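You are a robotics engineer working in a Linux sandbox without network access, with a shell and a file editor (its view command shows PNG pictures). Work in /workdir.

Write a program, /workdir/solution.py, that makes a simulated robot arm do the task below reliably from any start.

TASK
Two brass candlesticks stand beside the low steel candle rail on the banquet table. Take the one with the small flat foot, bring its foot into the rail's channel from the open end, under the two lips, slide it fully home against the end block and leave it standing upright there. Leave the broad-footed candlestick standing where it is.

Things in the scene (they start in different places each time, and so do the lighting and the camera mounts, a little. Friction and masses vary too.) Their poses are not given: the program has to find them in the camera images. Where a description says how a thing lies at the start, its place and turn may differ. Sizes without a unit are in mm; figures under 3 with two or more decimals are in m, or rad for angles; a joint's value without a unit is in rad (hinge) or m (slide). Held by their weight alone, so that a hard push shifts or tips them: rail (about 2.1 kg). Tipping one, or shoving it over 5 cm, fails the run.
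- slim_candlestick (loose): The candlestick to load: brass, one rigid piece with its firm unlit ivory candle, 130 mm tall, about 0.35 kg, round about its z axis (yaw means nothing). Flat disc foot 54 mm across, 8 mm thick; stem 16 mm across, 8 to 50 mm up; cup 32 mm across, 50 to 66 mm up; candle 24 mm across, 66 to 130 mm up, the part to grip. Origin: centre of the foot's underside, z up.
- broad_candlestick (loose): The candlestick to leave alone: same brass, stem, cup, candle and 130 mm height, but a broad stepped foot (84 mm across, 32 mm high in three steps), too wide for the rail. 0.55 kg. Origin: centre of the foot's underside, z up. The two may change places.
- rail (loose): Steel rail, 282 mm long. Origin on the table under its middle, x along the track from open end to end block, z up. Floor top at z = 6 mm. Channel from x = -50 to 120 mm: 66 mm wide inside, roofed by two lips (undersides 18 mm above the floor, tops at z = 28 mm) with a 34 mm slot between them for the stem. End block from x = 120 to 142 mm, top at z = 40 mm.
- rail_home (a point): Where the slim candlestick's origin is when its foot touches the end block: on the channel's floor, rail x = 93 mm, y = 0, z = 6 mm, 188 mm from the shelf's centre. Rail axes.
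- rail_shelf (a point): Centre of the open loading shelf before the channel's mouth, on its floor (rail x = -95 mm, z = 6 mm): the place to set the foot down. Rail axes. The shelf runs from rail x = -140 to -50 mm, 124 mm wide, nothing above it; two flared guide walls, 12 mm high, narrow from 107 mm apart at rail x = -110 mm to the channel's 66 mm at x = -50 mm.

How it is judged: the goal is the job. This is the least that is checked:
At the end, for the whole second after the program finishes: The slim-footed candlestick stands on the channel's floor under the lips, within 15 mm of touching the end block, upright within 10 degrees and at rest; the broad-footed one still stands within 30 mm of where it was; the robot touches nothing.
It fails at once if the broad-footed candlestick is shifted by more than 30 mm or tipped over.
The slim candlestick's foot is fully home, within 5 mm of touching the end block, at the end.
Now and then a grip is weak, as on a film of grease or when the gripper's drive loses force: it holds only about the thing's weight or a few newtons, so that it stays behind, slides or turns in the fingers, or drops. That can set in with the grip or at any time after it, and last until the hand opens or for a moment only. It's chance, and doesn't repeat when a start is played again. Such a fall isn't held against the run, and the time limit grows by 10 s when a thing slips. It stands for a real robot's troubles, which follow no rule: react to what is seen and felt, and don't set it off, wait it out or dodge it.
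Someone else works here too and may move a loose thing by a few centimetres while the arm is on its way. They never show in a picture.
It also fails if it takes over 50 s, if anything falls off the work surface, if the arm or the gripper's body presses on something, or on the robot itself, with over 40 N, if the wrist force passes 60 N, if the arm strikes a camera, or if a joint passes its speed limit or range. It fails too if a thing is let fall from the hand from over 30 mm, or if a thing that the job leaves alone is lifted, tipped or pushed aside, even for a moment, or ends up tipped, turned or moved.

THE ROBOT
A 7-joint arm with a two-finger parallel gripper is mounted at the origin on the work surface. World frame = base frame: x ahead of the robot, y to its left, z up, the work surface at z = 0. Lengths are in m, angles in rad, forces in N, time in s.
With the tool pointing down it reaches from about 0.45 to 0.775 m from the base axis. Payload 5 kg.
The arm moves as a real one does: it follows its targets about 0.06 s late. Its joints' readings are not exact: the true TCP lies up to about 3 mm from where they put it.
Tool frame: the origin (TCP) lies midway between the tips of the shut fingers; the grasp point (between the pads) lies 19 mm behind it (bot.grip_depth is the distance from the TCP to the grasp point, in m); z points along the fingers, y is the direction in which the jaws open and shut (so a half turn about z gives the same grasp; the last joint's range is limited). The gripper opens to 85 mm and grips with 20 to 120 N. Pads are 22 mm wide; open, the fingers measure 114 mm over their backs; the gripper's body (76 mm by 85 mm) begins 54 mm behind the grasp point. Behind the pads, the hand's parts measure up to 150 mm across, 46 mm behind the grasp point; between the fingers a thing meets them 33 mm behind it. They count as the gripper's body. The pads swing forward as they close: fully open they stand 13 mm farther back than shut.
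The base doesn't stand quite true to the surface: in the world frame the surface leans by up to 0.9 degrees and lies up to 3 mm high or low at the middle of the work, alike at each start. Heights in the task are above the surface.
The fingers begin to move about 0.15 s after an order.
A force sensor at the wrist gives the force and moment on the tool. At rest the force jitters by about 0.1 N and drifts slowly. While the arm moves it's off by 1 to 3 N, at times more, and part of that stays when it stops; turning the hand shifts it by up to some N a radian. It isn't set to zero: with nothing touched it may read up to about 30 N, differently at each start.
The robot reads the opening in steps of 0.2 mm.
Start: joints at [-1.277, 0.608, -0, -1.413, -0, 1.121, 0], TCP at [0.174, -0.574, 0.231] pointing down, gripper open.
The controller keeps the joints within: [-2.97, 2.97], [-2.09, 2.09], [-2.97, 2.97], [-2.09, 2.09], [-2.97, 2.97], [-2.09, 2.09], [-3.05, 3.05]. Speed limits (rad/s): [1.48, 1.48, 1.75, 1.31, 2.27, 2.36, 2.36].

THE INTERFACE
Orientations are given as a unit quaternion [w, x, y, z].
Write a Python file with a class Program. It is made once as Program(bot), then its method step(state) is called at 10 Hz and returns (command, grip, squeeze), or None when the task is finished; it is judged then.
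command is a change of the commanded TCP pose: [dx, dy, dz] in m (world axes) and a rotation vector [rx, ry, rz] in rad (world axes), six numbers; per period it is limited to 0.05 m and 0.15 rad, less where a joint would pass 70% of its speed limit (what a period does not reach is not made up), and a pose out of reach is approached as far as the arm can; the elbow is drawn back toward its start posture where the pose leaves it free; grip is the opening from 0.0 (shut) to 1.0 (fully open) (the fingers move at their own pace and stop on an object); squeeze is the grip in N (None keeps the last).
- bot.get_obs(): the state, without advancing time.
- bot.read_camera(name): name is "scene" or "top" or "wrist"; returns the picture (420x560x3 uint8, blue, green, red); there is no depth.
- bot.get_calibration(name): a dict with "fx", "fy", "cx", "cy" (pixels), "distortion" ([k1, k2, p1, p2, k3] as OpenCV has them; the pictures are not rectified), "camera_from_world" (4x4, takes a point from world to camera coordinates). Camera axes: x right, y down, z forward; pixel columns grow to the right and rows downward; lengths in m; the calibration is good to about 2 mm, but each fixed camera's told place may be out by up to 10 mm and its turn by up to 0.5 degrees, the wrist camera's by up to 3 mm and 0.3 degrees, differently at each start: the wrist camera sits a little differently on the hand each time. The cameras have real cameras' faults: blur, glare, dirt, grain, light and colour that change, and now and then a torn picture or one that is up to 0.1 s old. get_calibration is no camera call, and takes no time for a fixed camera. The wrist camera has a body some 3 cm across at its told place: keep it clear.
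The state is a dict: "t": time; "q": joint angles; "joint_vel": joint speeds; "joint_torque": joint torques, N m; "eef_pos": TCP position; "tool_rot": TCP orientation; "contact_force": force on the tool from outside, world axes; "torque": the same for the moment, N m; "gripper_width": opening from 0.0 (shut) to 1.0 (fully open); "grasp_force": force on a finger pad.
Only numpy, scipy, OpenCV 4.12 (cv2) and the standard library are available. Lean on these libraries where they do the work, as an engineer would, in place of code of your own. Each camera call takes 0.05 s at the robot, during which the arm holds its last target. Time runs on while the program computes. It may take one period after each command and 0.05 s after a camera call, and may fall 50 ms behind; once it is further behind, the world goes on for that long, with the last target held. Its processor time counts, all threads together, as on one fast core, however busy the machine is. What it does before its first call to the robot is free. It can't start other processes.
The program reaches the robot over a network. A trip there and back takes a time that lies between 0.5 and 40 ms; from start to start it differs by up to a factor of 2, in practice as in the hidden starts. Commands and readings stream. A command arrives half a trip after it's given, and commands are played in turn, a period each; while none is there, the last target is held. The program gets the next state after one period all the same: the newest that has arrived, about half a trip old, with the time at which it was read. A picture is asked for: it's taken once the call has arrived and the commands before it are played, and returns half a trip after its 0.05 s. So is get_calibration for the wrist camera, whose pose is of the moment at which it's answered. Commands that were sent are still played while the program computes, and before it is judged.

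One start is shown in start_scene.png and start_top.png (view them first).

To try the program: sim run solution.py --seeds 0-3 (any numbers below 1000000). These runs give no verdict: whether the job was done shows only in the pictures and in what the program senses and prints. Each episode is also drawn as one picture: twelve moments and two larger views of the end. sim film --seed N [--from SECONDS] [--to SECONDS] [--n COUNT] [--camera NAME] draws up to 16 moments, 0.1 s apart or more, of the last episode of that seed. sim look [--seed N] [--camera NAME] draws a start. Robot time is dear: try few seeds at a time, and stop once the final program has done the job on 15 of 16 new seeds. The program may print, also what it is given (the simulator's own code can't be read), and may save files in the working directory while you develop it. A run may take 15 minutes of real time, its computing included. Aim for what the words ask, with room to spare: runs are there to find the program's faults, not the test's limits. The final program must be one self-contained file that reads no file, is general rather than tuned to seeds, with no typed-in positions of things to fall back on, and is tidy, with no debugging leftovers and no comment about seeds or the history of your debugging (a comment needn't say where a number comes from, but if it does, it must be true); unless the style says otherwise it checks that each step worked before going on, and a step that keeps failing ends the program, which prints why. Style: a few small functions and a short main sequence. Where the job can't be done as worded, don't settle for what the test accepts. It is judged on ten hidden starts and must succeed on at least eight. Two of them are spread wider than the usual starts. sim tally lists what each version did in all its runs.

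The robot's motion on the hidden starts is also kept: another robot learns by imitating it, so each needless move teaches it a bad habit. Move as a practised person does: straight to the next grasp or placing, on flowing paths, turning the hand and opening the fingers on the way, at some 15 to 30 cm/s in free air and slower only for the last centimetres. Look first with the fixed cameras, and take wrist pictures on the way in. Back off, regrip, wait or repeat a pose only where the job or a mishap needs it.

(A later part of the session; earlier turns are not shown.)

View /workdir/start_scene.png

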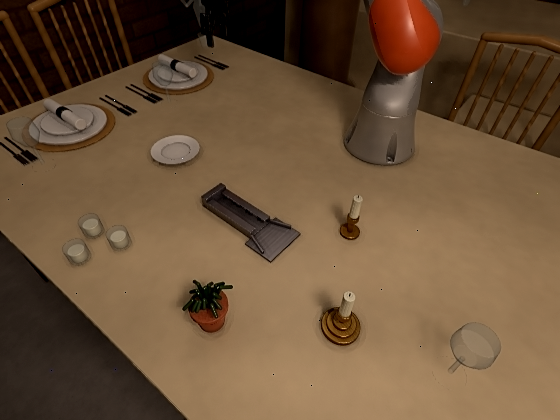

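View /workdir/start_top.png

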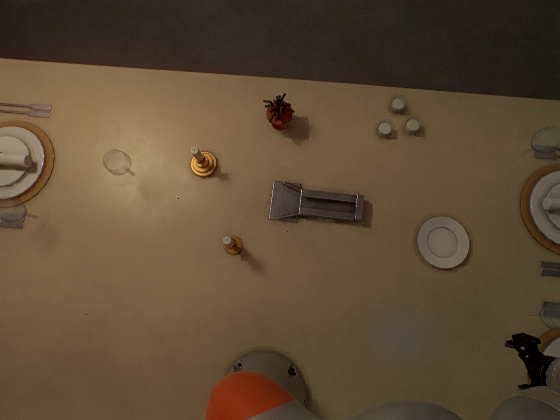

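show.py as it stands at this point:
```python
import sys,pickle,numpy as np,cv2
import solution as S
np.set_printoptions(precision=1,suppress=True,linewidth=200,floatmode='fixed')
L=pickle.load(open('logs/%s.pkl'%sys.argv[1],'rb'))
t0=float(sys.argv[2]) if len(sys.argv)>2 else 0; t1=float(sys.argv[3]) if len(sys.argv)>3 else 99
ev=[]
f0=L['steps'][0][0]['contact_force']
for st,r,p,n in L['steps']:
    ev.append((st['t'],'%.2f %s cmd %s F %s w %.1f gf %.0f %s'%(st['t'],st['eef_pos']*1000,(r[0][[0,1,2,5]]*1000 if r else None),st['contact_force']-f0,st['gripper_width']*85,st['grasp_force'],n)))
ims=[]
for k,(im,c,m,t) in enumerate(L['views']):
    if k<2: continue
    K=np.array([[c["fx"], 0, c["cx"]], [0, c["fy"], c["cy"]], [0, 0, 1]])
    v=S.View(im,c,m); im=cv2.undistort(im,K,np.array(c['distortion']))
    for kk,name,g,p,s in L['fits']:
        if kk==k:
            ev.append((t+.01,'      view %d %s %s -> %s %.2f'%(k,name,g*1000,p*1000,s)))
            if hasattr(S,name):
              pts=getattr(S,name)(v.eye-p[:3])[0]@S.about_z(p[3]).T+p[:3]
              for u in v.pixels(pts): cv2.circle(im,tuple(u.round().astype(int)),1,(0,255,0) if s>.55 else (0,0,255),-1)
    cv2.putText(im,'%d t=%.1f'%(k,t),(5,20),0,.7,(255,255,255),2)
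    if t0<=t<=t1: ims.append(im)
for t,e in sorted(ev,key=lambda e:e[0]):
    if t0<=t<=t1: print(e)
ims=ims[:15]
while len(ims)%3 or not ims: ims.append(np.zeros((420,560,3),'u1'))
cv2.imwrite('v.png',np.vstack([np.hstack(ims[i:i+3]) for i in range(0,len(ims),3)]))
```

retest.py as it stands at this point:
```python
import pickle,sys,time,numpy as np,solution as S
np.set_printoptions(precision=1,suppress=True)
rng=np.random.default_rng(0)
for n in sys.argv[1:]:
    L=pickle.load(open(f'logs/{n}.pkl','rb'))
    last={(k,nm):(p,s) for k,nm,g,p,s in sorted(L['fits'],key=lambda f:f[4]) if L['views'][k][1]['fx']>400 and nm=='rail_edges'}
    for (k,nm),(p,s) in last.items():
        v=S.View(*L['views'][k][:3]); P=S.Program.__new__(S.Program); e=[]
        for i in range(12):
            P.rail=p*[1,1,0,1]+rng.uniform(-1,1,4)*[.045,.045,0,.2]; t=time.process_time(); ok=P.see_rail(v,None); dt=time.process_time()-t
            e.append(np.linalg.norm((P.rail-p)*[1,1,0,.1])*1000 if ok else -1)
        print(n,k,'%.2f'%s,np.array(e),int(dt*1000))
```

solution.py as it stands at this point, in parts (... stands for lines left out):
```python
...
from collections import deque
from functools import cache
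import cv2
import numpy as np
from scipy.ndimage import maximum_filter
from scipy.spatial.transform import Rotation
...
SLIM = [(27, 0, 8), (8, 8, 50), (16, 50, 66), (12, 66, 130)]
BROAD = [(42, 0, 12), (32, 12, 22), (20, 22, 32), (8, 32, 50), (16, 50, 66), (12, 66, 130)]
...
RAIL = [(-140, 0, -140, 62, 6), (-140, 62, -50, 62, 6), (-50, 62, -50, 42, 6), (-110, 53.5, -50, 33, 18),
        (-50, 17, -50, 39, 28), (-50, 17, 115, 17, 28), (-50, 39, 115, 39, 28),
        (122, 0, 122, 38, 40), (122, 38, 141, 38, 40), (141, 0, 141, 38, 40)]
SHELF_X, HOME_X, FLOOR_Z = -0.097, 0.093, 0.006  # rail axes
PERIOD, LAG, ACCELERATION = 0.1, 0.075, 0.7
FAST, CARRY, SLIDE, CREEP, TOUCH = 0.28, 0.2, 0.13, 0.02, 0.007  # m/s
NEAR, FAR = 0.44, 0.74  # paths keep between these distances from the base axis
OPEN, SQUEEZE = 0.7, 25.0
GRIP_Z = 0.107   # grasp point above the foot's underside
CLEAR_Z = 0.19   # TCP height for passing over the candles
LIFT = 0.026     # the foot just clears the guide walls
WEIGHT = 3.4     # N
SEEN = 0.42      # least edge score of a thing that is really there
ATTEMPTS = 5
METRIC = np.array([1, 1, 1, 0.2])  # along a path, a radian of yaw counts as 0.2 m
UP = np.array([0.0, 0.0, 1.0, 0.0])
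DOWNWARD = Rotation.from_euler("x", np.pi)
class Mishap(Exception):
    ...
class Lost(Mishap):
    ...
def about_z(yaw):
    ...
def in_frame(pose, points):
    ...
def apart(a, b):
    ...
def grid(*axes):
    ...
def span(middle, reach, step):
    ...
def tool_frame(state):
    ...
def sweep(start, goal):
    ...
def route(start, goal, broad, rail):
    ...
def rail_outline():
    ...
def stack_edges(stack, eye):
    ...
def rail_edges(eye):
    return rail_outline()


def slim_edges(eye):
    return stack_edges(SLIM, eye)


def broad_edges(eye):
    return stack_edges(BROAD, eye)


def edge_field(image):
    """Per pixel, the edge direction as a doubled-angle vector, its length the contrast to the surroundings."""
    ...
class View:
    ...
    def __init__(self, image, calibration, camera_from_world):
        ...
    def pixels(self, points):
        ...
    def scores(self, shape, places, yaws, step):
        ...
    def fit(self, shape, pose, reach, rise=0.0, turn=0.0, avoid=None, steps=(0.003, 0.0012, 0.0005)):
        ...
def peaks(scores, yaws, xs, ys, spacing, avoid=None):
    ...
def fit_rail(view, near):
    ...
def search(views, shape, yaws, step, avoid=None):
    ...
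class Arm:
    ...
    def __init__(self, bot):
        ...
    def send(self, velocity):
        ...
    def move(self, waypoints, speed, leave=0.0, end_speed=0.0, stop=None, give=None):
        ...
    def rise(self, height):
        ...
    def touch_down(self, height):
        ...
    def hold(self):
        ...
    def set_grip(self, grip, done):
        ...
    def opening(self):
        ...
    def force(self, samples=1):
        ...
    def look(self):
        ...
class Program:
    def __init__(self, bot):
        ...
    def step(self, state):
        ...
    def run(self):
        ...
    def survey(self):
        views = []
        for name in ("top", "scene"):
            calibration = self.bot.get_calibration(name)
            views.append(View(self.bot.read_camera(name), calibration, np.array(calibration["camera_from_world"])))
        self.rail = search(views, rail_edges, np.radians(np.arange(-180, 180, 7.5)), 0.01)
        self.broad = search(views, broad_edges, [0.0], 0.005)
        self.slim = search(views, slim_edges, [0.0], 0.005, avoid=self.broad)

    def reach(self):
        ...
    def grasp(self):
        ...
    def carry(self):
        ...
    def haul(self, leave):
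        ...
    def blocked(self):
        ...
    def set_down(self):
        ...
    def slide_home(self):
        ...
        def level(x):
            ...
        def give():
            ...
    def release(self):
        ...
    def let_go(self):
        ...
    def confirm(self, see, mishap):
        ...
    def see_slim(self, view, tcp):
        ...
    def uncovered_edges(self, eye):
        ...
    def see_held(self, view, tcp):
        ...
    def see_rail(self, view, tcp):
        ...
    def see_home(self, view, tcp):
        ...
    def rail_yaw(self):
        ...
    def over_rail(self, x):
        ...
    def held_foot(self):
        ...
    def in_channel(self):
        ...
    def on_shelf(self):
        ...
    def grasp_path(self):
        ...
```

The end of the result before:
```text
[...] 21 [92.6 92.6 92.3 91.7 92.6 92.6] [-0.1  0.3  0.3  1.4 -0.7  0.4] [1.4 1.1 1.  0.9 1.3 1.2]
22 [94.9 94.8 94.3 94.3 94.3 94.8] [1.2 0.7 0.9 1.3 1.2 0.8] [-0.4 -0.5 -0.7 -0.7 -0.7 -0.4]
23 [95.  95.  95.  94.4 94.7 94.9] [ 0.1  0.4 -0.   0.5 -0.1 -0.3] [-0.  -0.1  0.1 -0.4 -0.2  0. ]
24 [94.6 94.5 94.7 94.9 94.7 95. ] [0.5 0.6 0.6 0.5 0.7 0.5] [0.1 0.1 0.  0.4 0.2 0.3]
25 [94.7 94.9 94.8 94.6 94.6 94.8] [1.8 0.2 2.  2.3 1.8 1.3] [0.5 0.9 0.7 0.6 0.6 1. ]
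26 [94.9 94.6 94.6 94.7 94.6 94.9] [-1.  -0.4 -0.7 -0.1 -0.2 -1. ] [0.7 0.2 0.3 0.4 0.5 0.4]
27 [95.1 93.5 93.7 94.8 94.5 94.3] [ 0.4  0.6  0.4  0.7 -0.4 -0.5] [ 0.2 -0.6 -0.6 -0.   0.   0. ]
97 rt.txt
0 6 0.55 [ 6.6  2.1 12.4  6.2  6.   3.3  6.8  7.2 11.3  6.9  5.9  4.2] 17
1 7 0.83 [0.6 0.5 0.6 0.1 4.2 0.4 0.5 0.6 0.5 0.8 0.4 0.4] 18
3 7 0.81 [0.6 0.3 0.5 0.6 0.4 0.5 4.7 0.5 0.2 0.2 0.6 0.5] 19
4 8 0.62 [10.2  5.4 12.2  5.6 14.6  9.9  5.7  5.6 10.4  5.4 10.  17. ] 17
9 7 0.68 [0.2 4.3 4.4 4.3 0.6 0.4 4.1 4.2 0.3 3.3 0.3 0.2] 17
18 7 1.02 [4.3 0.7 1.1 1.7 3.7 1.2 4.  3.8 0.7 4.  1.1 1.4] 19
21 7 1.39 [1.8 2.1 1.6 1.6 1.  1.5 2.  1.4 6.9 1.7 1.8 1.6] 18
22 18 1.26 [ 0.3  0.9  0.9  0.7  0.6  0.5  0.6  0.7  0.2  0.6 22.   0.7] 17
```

```bash
cd /workdir; sed -n '1,45p' solution.py; awk 'length>120{print FILENAME": "FNR}' solution.py; python3 -m pyflakes solution.py 2>&1 | head; sim run solution.py --seeds 100-107 | grep -v "printed"
```

```text
"""Load the slim candlestick into the candle rail.

Things are found by laying the edges of their known shapes on the pictures: first in the fixed
cameras, then in the wrist camera on the way in. A pose is (x, y, z, yaw); the hand points down.
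"""
from collections import deque
from functools import cache

import cv2
import numpy as np
from scipy.ndimage import maximum_filter
from scipy.spatial.transform import Rotation

cv2.setNumThreads(1)

# A candlestick is a stack of cylinders: (radius, bottom, top) in mm.
SLIM = [(27, 0, 8), (8, 8, 50), (16, 50, 66), (12, 66, 130)]
BROAD = [(42, 0, 12), (32, 12, 22), (20, 22, 32), (8, 32, 50), (16, 50, 66), (12, 66, 130)]
# Upper edges of one half of the rail: (x0, y0, x1, y1, z) in mm.
RAIL = [(-140, 0, -140, 62, 6), (-140, 62, -50, 62, 6), (-50, 62, -50, 42, 6), (-110, 53.5, -50, 33, 18),
        (-50, 17, -50, 39, 28), (-50, 17, 115, 17, 28), (-50, 39, 115, 39, 28),
        (122, 0, 122, 38, 40), (122, 38, 141, 38, 40), (141, 0, 141, 38, 40)]
SHELF_X, HOME_X, FLOOR_Z = -0.097, 0.093, 0.006  # rail axes

PERIOD, LAG, ACCELERATION = 0.1, 0.075, 0.7
FAST, CARRY, SLIDE, CREEP, TOUCH = 0.28, 0.2, 0.13, 0.02, 0.007  # m/s
NEAR, FAR = 0.44, 0.74  # paths keep between these distances from the base axis
OPEN, SQUEEZE = 0.7, 25.0
GRIP_Z = 0.107   # grasp point above the foot's underside
CLEAR_Z = 0.19   # TCP height for passing over the candles
LIFT = 0.026     # the foot just clears the guide walls
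WEIGHT = 3.4     # N
SEEN = 0.42      # least edge score of a thing that is really there
ATTEMPTS = 5
METRIC = np.array([1, 1, 1, 0.2])  # along a path, a radian of yaw counts as 0.2 m
UP = np.array([0.0, 0.0, 1.0, 0.0])
DOWNWARD = Rotation.from_euler("x", np.pi)


class Mishap(Exception):
    """A step did not work."""


class Lost(Mishap):
    """A thing is not seen where it should be."""
seed 100: ran (12.59 s, 0.45 s of it while the program computed)
  peaks (forces smoothed over 0.04 s; joint_speed as a share of its limit): {'wrist_N': 18.01, 'joint_speed': 0.41}
    The candlestick is home.
seed 101: ran (14.12 s, 0.47 s of it while the program computed)
  peaks (forces smoothed over 0.04 s; joint_speed as a share of its limit): {'wrist_N': 14.47, 'joint_speed': 0.6}
    The candlestick is home.
seed 102: ran (12.57 s, 0.45 s of it while the program computed)
  peaks (forces smoothed over 0.04 s; joint_speed as a share of its limit): {'wrist_N': 7.53, 'joint_speed': 0.52}; upsets: ['slim_candlestick was moved 26 mm at 3.6 s']
    The candlestick is home.
seed 103: ran (12.12 s, 0.46 s of it while the program computed)
  peaks (forces smoothed over 0.04 s; joint_speed as a share of its limit): {'wrist_N': 10.22, 'joint_speed': 0.41}; upsets: ['slim_candlestick was moved 18 mm at 3.1 s']
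    The candlestick is home.
seed 104: ran (13.97 s, 0.47 s of it while the program computed)
  peaks (forces smoothed over 0.04 s; joint_speed as a share of its limit): {'wrist_N': 16.77, 'joint_speed': 0.42}
    The candlestick is home.
seed 105: ran (13.52 s, 0.53 s of it while the program computed)
  peaks (forces smoothed over 0.04 s; joint_speed as a share of its limit): {'wrist_N': 7.54, 'joint_speed': 0.59}; upsets: ['slim_candlestick was moved 29 mm at 4.2 s']
    The candlestick is home.
seed 106: ran (13.17 s, 0.44 s of it while the program computed)
  peaks (forces smoothed over 0.04 s; joint_speed as a share of its limit): {'wrist_N': 7.95, 'joint_speed': 0.39}
    The candlestick is home.
seed 107: ran (14.37 s, 0.52 s of it while the program computed)
  peaks (forces smoothed over 0.04 s; joint_speed as a share of its limit): {'wrist_N': 15.03, 'joint_speed': 0.42}
    The candlestick is home.
seed 100 drawn, picture: /workdir/pics/film_50_100.png
seed 101 drawn, picture: /workdir/pics/film_50_101.png
seed 102 drawn, picture: /workdir/pics/film_50_102.png
seed 103 drawn, picture: /workdir/pics/film_50_103.png
seed 104 drawn, picture: /workdir/pics/film_50_104.png
seed 105 drawn, picture: /workdir/pics/film_50_105.png
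seed 106 drawn, picture: /workdir/pics/film_50_106.png
seed 107 drawn, picture: /workdir/pics/film_50_107.png
8 run
```

```bash
cd /workdir; sim run solution.py --seeds 108-115 | grep -v -e printed -e drawn; python3 - <<'E'
import cv2,glob,numpy as np
T=[]
for s in range(100,116):
    im=cv2.imread(glob.glob(f'pics/film_*_{s}.png')[-1])
    a=cv2.resize(im[780:1020,150:450],(300,240)); b=np.vstack([im[60:180,80:260],im[510:630,980:1160]])
    t=np.hstack([a,b]); cv2.putText(t,str(s),(5,20),0,.7,(0,255,255),2);T.append(t)
cv2.imwrite('v.png',np.vstack([np.hstack(T[i:i+4]) for i in range(0,16,4)]))
E
sim tally | tail -8
```

View /workdir/v.png

```text
seed 108: ran (13.07 s, 0.53 s of it while the program computed)
  peaks (forces smoothed over 0.04 s; joint_speed as a share of its limit): {'wrist_N': 15.09, 'joint_speed': 0.49}; upsets: ['slim_candlestick was moved 27 mm at 3.6 s']
    The candlestick is home.
seed 109: ran (13.07 s, 0.53 s of it while the program computed)
  peaks (forces smoothed over 0.04 s; joint_speed as a share of its limit): {'wrist_N': 10.6, 'joint_speed': 0.42}
    The candlestick is home.
seed 110: ran (14.77 s, 0.54 s of it while the program computed)
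  peaks (forces smoothed over 0.04 s; joint_speed as a share of its limit): {'wrist_N': 8.59, 'joint_speed': 0.4}
    The candlestick is home.
seed 111: ran (12.84 s, 0.48 s of it while the program computed)
  peaks (forces smoothed over 0.04 s; joint_speed as a share of its limit): {'wrist_N': 17.98, 'joint_speed': 0.41}
    The candlestick is home.
seed 112: ran (13.19 s, 0.53 s of it while the program computed)
  peaks (forces smoothed over 0.04 s; joint_speed as a share of its limit): {'wrist_N': 8.15, 'joint_speed': 0.39}
    The candlestick is home.
seed 113: ran (13.05 s, 0.49 s of it while the program computed)
  peaks (forces smoothed over 0.04 s; joint_speed as a share of its limit): {'wrist_N': 18.6, 'joint_speed': 0.42}
    The candlestick is home.
seed 114: ran (13.53 s, 0.42 s of it while the program computed)
  peaks (forces smoothed over 0.04 s; joint_speed as a share of its limit): {'wrist_N': 24.55, 'joint_speed': 0.38}
    The candlestick is home.
seed 115: ran (14.86 s, 0.43 s of it while the program computed)
  peaks (forces smoothed over 0.04 s; joint_speed as a share of its limit): {'wrist_N': 10.88, 'joint_speed': 0.42}
    At 6.4 s, the candlestick slipped in the fingers.
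    The candlestick is home.
8 run
version 6, dev.py: 3 runs, on seeds 1,4-5; peak wrist force 14 N, highest fall 0 mm, largest shift of a thing to be left alone 0 mm
version 7, dev.py: 6 runs, on seeds 6-11; peak wrist force 26 N, highest fall 0 mm, largest shift of a thing to be left alone 0 mm
version 8, dev.py: 8 runs, on seeds 11-18; peak wrist force 24 N, highest fall 0 mm, largest shift of a thing to be left alone 22 mm
version 9, dev.py: 4 runs, on seeds 19-22; peak wrist force 15 N, highest fall 14 mm, largest shift of a thing to be left alone 0 mm
version 10, dev.py: 1 runs, on seeds 23; peak wrist force 9 N, highest fall 0 mm, largest shift of a thing to be left alone 0 mm
version 11, dev.py: 1 runs, on seeds 23; peak wrist force 8 N, highest fall 0 mm, largest shift of a thing to be left alone 0 mm
version 12, dev.py: 2 runs, on seeds 6,23; peak wrist force 12 N, highest fall 0 mm, largest shift of a thing to be left alone 0 mm
version 13, solution.py as it stands: 16 runs, on seeds 100-115; peak wrist force 25 N, highest fall 0 mm, largest shift of a thing to be left alone 0 mm
```

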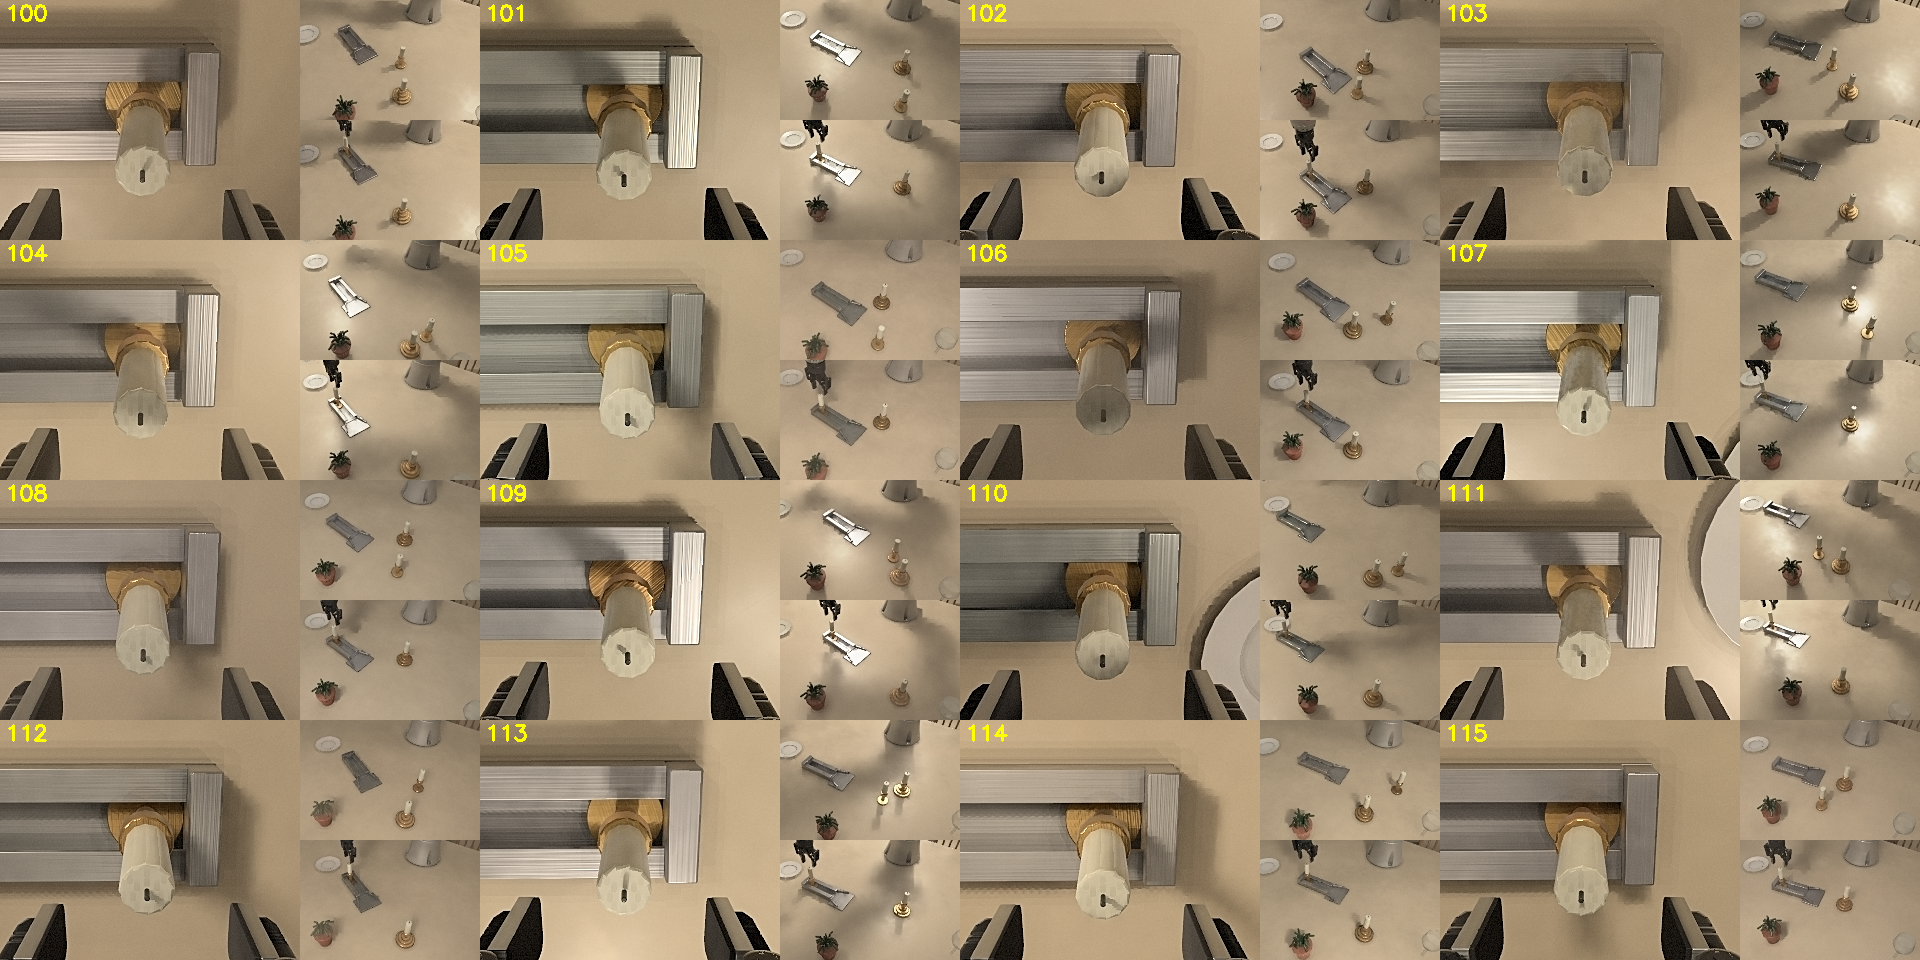

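```bash
cd /workdir; sim tally | head -6; python3 - <<'E'
import pickle,numpy as np,solution as S,cv2,glob
np.set_printoptions(precision=0,suppress=True,linewidth=200)
for n in range(12,20):
    L=pickle.load(open(f'logs/{n}.pkl','rb'))
    B=[(k,p,s) for k,nm,g,p,s in L['fits'] if nm=='broad_edges' and s>.5]
    b=max([x for x in B if x[0]<2],key=lambda x:x[2])[1]; w=[x[1] for x in B if x[0]>=2]; b=w[-1] if w else b
    P=np.array([st['eef_pos'] for st,r,p,nm in L['steps'] if st['eef_pos'][2]<.135]); F=np.array([st['contact_force']-L['steps'][0][0]['contact_force'] for st,r,p,nm in L['steps'] if 'haul' in nm])
    d=S.apart(P,b)
    print(n,'broad',b[:2]*1000,[x[:2]*1000 for x in w],'min dist %.0f at'%(d.min()*1000),P[d.argmin()]*1000,'max r %.0f maxx %.0f'%(np.linalg.norm(P[:,:2],axis=1).max()*1000,P[:,0].max()*1000),'Fxy %.1f'%np.linalg.norm(F[:,:2],axis=1).max())
T=[]
for s in range(11,19):
    im=cv2.imread(sorted(glob.glob(f'pics/film_*_{s}.png'),key=lambda f:int(f.split('_')[1]))[-1])
    t=cv2.resize(np.hstack([im[0:225,0:300],im[450:675,900:1200]]),None,fx=1.6,fy=1.6); cv2.putText(t,str(s),(5,50),0,.9,(0,255,255),2);T.append(t)
cv2.imwrite('v.png',np.vstack([np.hstack(T[i:i+2]) for i in range(0,8,2)]))
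E
```

View /workdir/v.png

```text
versions 1-1: 1 runs
version 2, probe.py: 11 runs, on seeds 1-11; peak wrist force 0 N, highest fall 0 mm, largest shift of a thing to be left alone 0 mm
version 3, probe2.py: 1 runs, on seeds 3; peak wrist force 2 N, highest fall 0 mm, largest shift of a thing to be left alone 0 mm
version 4, dev.py: 1 runs, on seeds 3; peak wrist force 8 N, highest fall 2 mm, largest shift of a thing to be left alone 0 mm
version 5, dev.py: 3 runs, on seeds 0-2; peak wrist force 62 N, highest fall 0 mm, largest shift of a thing to be left alone 0 mm
version 6, dev.py: 3 runs, on seeds 1,4-5; peak wrist force 14 N, highest fall 0 mm, largest shift of a thing to be left alone 0 mm
12 broad [443. 192.] [array([440., 190.]), array([443., 192.])] min dist 198 at [636. 151. 111.] max r 657 maxx 638 Fxy 3.1
13 broad [647. 263.] [] min dist 227 at [456. 141. 116.] max r 617 maxx 588 Fxy 2.9
14 broad [486. 117.] [array([486., 117.])] min dist 116 at [600. 137. 117.] max r 672 maxx 622 Fxy 6.0
15 broad [601. 263.] [array([601., 263.])] min dist 200 at [499.  91. 128.] max r 558 maxx 556 Fxy 3.5
16 broad [496. 143.] [array([495., 143.]), array([499., 146.]), array([496., 143.])] min dist 91 at [578. 104. 114.] max r 672 maxx 603 Fxy 4.1
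17 broad [620. 208.] [array([620., 212.]), array([620., 210.]), array([620., 209.]), array([620., 209.]), array([620., 209.]), array([620., 209.]), array([620., 208.])] min dist 99 at [521. 204. 113.] max r 604 maxx 540 Fxy 2.3
18 broad [594. 209.] [] min dist 137 at [463. 168. 111.] max r 580 maxx 550 Fxy 4.3
19 broad [671. 213.] [array([672., 218.]), array([671., 213.]), array([671., 212.]), array([671., 213.])] min dist 101 at [578. 174. 112.] max r 670 maxx 669 Fxy 2.6
```

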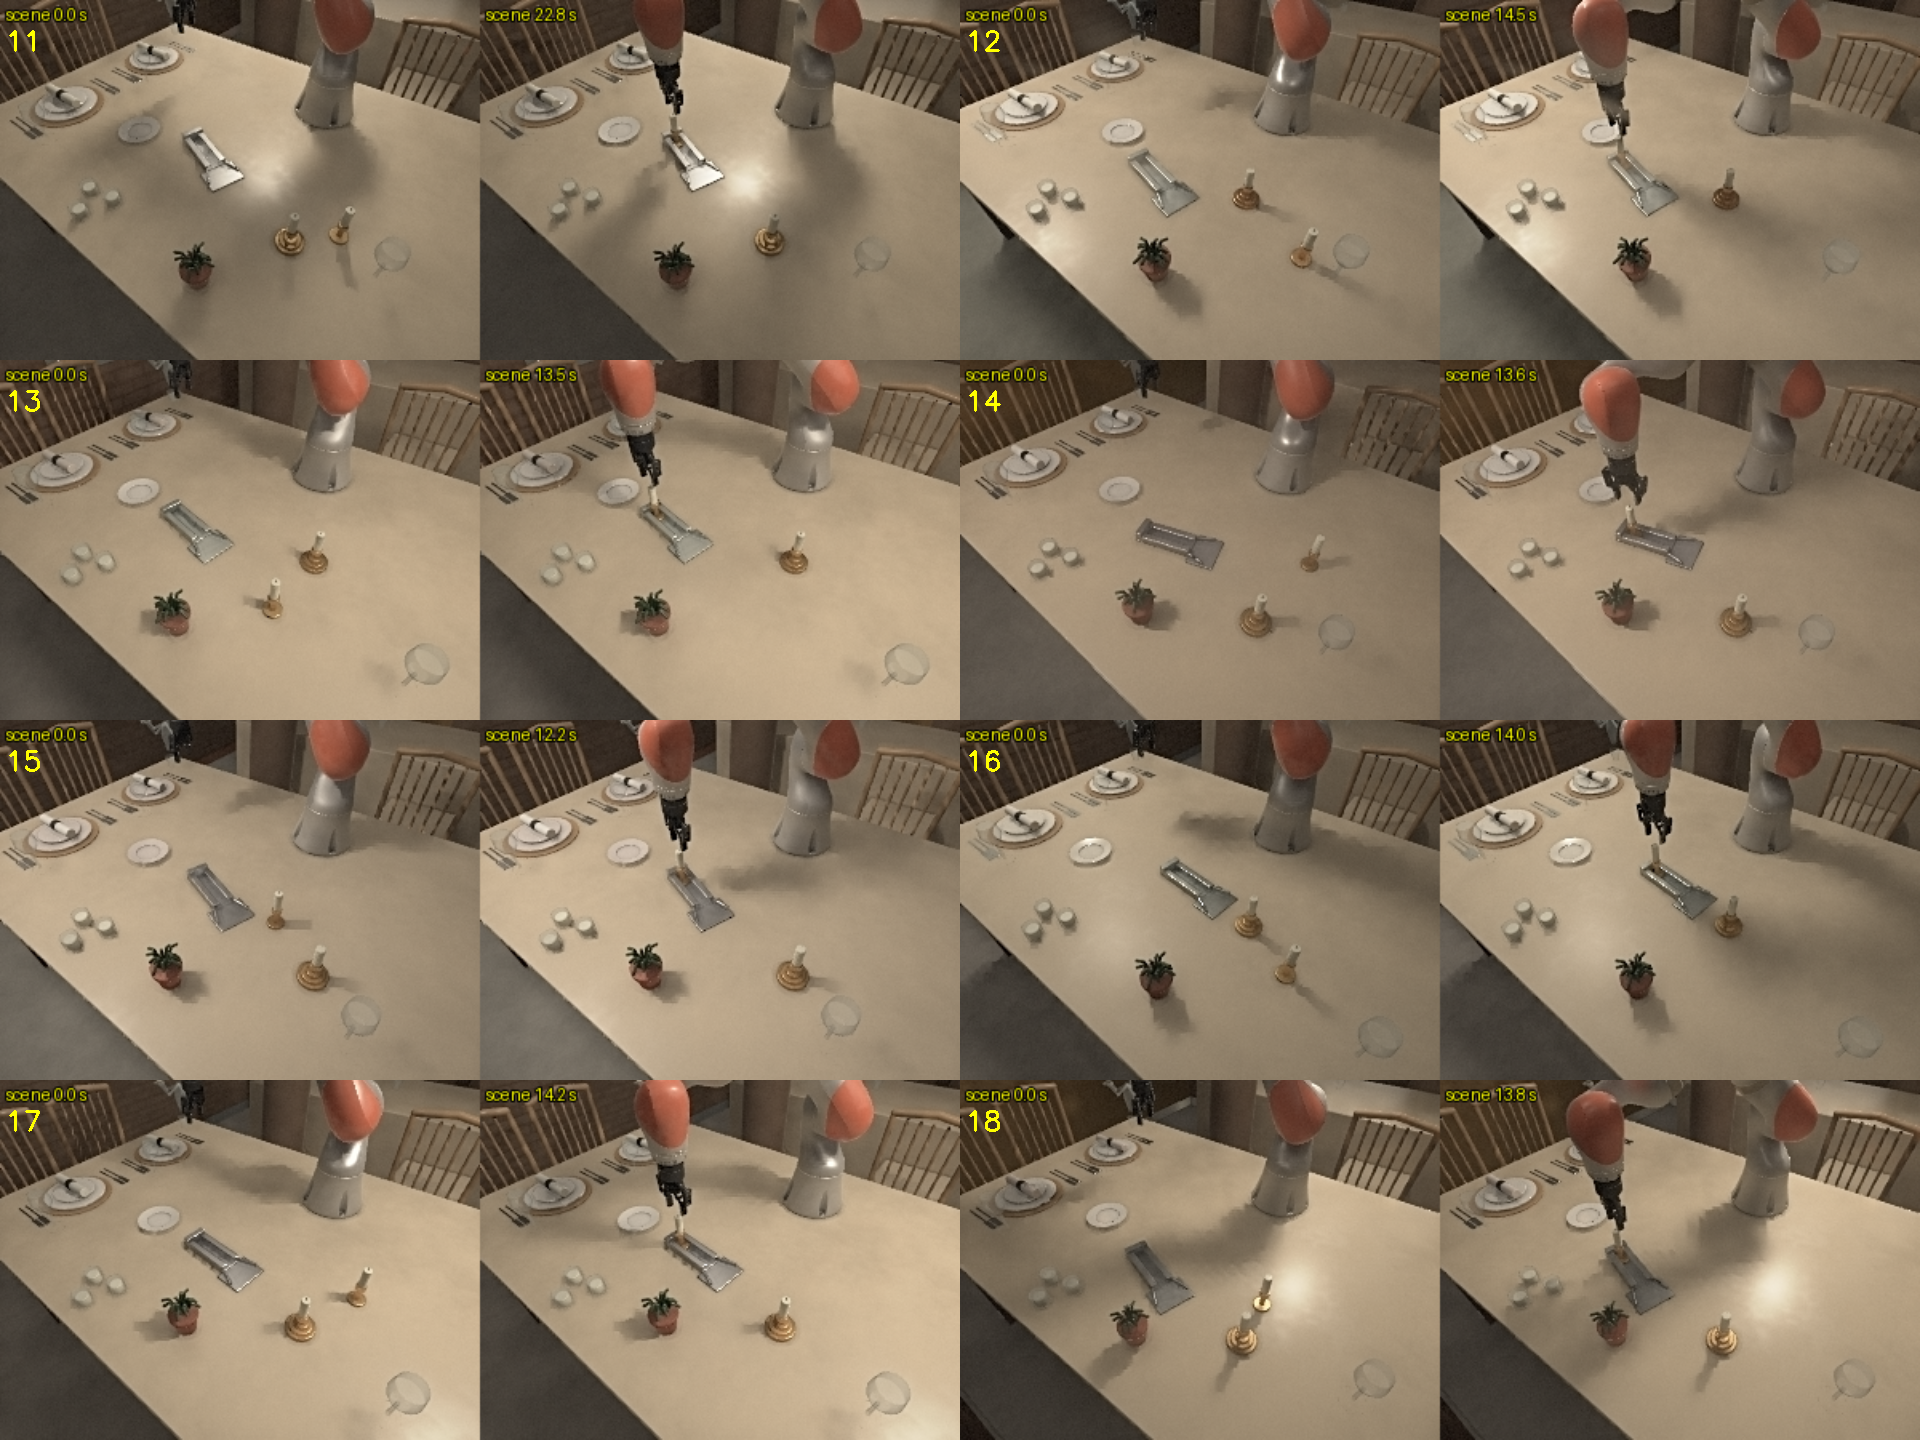

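```bash
cd /workdir; python3 show.py 14 3.5 7.2 | grep -v rail_e | cut -c1-140; sim film --seed 12 --from 4.2 --to 6.6 --n 12 --camera scene
```

View /workdir/v.png

```text
3.58 [509.5 110.1 200.9] cmd [ 8.2 26.1 -1.1 28.4] F [-0.6 -0.2 -0.7] w 59.5 gf 0 pick/move cpu0
3.68 [517.8 136.2 199.8] cmd [ 8.1 26.1 -1.2 28.7] F [ 1.7 -0.2  0.2] w 59.5 gf 0 pick/move cpu0
3.78 [526.0 162.4 198.6] cmd [ 8.0 26.1 -1.2 29.4] F [-1.8 -1.4  0.5] w 59.5 gf 0 pick/move cpu0
3.88 [534.1 188.5 197.4] cmd [ 7.9 26.1 -1.2 29.8] F [-1.2  0.6 -1.1] w 59.5 gf 0 pick/move cpu0
3.98 [542.1 214.7 196.2] cmd [ 7.9 26.1 -1.2 30.3] F [0.8 1.5 1.1] w 59.5 gf 0 pick/move cpu0
4.08 [550.0 240.9 195.0] cmd [ 7.8 26.1 -1.3 30.9] F [-1.0  2.5 -0.1] w 59.5 gf 0 pick/move cpu0
      view 2 broad_edges [486.4 117.4   0.0   0.0] -> [485.9 116.9   0.0   0.0] 0.93
      view 2 slim_edges [580.7 344.3   0.0   0.0] -> [574.7 346.8  -1.5   0.0] 0.85
4.18 [557.8 267.0 193.8] cmd [ 4.3 20.3 -1.6 23.4] F [-1.2  0.7  0.2] w 59.5 gf 0 pick/move cpu24
4.36 [564.4 290.8 192.3] cmd [ 3.4 18.8 -4.3 21.7] F [-0.1 -2.5 -0.8] w 59.5 gf 0 pick/move cpu0
4.46 [568.4 310.6 189.9] cmd [  2.8  15.4 -10.3  17.9] F [-0.7  1.2  0.9] w 59.5 gf 0 pick/move cpu0
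4.56 [571.5 328.3 183.4] cmd [  1.6   9.0 -12.7  10.6] F [-0.3  0.3  1.3] w 59.5 gf 0 pick/move cpu0
4.66 [573.7 341.5 172.1] cmd [  0.4   2.4 -12.0   3.0] F [-0.4  0.7 -0.5] w 59.5 gf 0 pick/move cpu0
      view 3 broad_edges [485.9 116.9   0.0   0.0] -> [487.9 133.9   0.0   0.0] 0.27
      view 3 slim_edges [574.7 346.8  -1.5   0.0] -> [575.7 343.3   3.0   0.0] 0.85
4.76 [574.8 348.0 159.6] cmd [  0.3  -2.6 -14.8  -0.8] F [ 0.0  1.8 -0.3] w 59.5 gf 0 pick/move cpu31
4.92 [575.4 348.5 146.7] cmd [  0.1  -1.2 -14.9  -0.1] F [0.2 1.2 2.4] w 59.5 gf 0 pick/move cpu0
5.03 [575.5 346.1 131.9] cmd [  0.1  -1.0 -14.7   0.0] F [0.1 0.3 0.2] w 59.5 gf 0 pick/move cpu0
5.12 [575.6 344.9 116.9] cmd [  0.1  -0.7 -10.7   0.0] F [-0.9 -0.5 -0.4] w 59.5 gf 0 pick/move cpu0
5.22 [576.2 344.3 104.4] cmd [ 0.0 -0.4 -5.7  0.1] F [2.0 0.5 5.2] w 59.5 gf 0 pick/move cpu0
      view 4 broad_edges [485.9 116.9   0.0   0.0] -> [439.4  70.4   0.0   0.0] 0.00
      view 4 slim_edges [575.7 343.3   3.0   0.0] -> [574.7 343.3  -1.5   0.0] 0.85
5.33 [575.6 343.4  94.7] cmd [0.0 0.0 0.0 0.2] F [-0.9  0.3 -1.0] w 59.5 gf 0 pick/set_grip/hold cpu24
5.50 [575.6 343.2  91.2] cmd [0.0 0.0 0.0 0.1] F [-0.3  0.0  0.1] w 59.5 gf 0 pick/set_grip/hold cpu0
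5.60 [575.7 343.3  91.3] cmd [0.0 0.0 0.0 0.1] F [-0.4 -0.0 -0.1] w 56.0 gf 0 pick/set_grip/hold cpu0
5.70 [575.7 343.3  91.3] cmd [0.0 0.0 0.0 0.1] F [-0.2  0.1 -0.1] w 41.3 gf 0 pick/set_grip/hold cpu0
5.80 [575.7 343.3  91.3] cmd [0.0 0.0 0.0 0.1] F [-0.3  0.1  0.1] w 26.4 gf 0 pick/set_grip/hold cpu0
      view 5 broad_edges [485.9 116.9   0.0   0.0] -> [505.4 139.4   0.0   0.0] 0.00
      view 5 slim_edges [574.7 343.3  -1.5   0.0] -> [575.2 343.8   1.5   0.0] 0.96
5.90 [575.8 343.4  91.5] cmd [0.0 0.0 7.0 0.0] F [-0.3  0.5  2.7] w 23.3 gf 25 carry/move cpu28
6.07 [575.4 343.1  93.6] cmd [ 0.0  0.0 10.0  0.0] F [-0.3  0.2 -5.5] w 23.3 gf 25 carry/move cpu0
6.17 [575.5 343.1 101.7] cmd [0.0 0.0 5.5 0.0] F [-0.8  0.3 -4.3] w 23.3 gf 25 carry/move cpu0
      view 6 slim_edges [575.1 343.6  21.1   0.0] -> [575.1 343.6  21.1   0.0] 0.96
6.27 [575.7 343.3 110.3] cmd [ 0.8 -6.9  4.7  0.0] F [-0.6  0.7 -3.4] w 23.3 gf 25 carry/haul/move cpu23
6.43 [575.6 340.8 115.3] cmd [  1.6 -13.3   1.9  -0.1] F [-0.7  1.1 -6.4] w 23.3 gf 25 carry/haul/move cpu0
6.53 [576.9 331.7 119.0] cmd [  2.3 -19.4  -1.4  -0.1] F [-1.1  1.5 -4.4] w 23.3 gf 25 carry/haul/move cpu0
6.63 [578.8 316.1 119.8] cmd [  2.3 -19.9  -0.6  -0.1] F [-0.1  1.0 -3.1] w 23.3 gf 25 carry/haul/move cpu0
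6.73 [581.1 296.3 118.5] cmd [  2.3 -19.9  -0.4   0.0] F [ 0.4  0.4 -3.4] w 23.3 gf 25 carry/haul/move cpu0
6.83 [583.5 276.3 118.0] cmd [  2.3 -19.9  -0.2   0.1] F [-0.6  0.5 -4.5] w 23.3 gf 25 carry/haul/move cpu0
6.93 [585.8 256.5 117.7] cmd [  2.3 -19.9  -0.1   0.1] F [ 0.3  1.7 -3.9] w 23.3 gf 25 carry/haul/move cpu0
7.03 [588.1 236.6 117.4] cmd [  2.3 -19.9  -0.1   0.0] F [ 0.6  0.6 -5.1] w 23.3 gf 25 carry/haul/move cpu0
7.13 [590.4 216.7 117.3] cmd [  2.3 -19.9  -0.1   0.0] F [-1.0  0.3 -3.4] w 23.3 gf 25 carry/haul/move cpu0
picture: /workdir/pics/part_0_12.png
```

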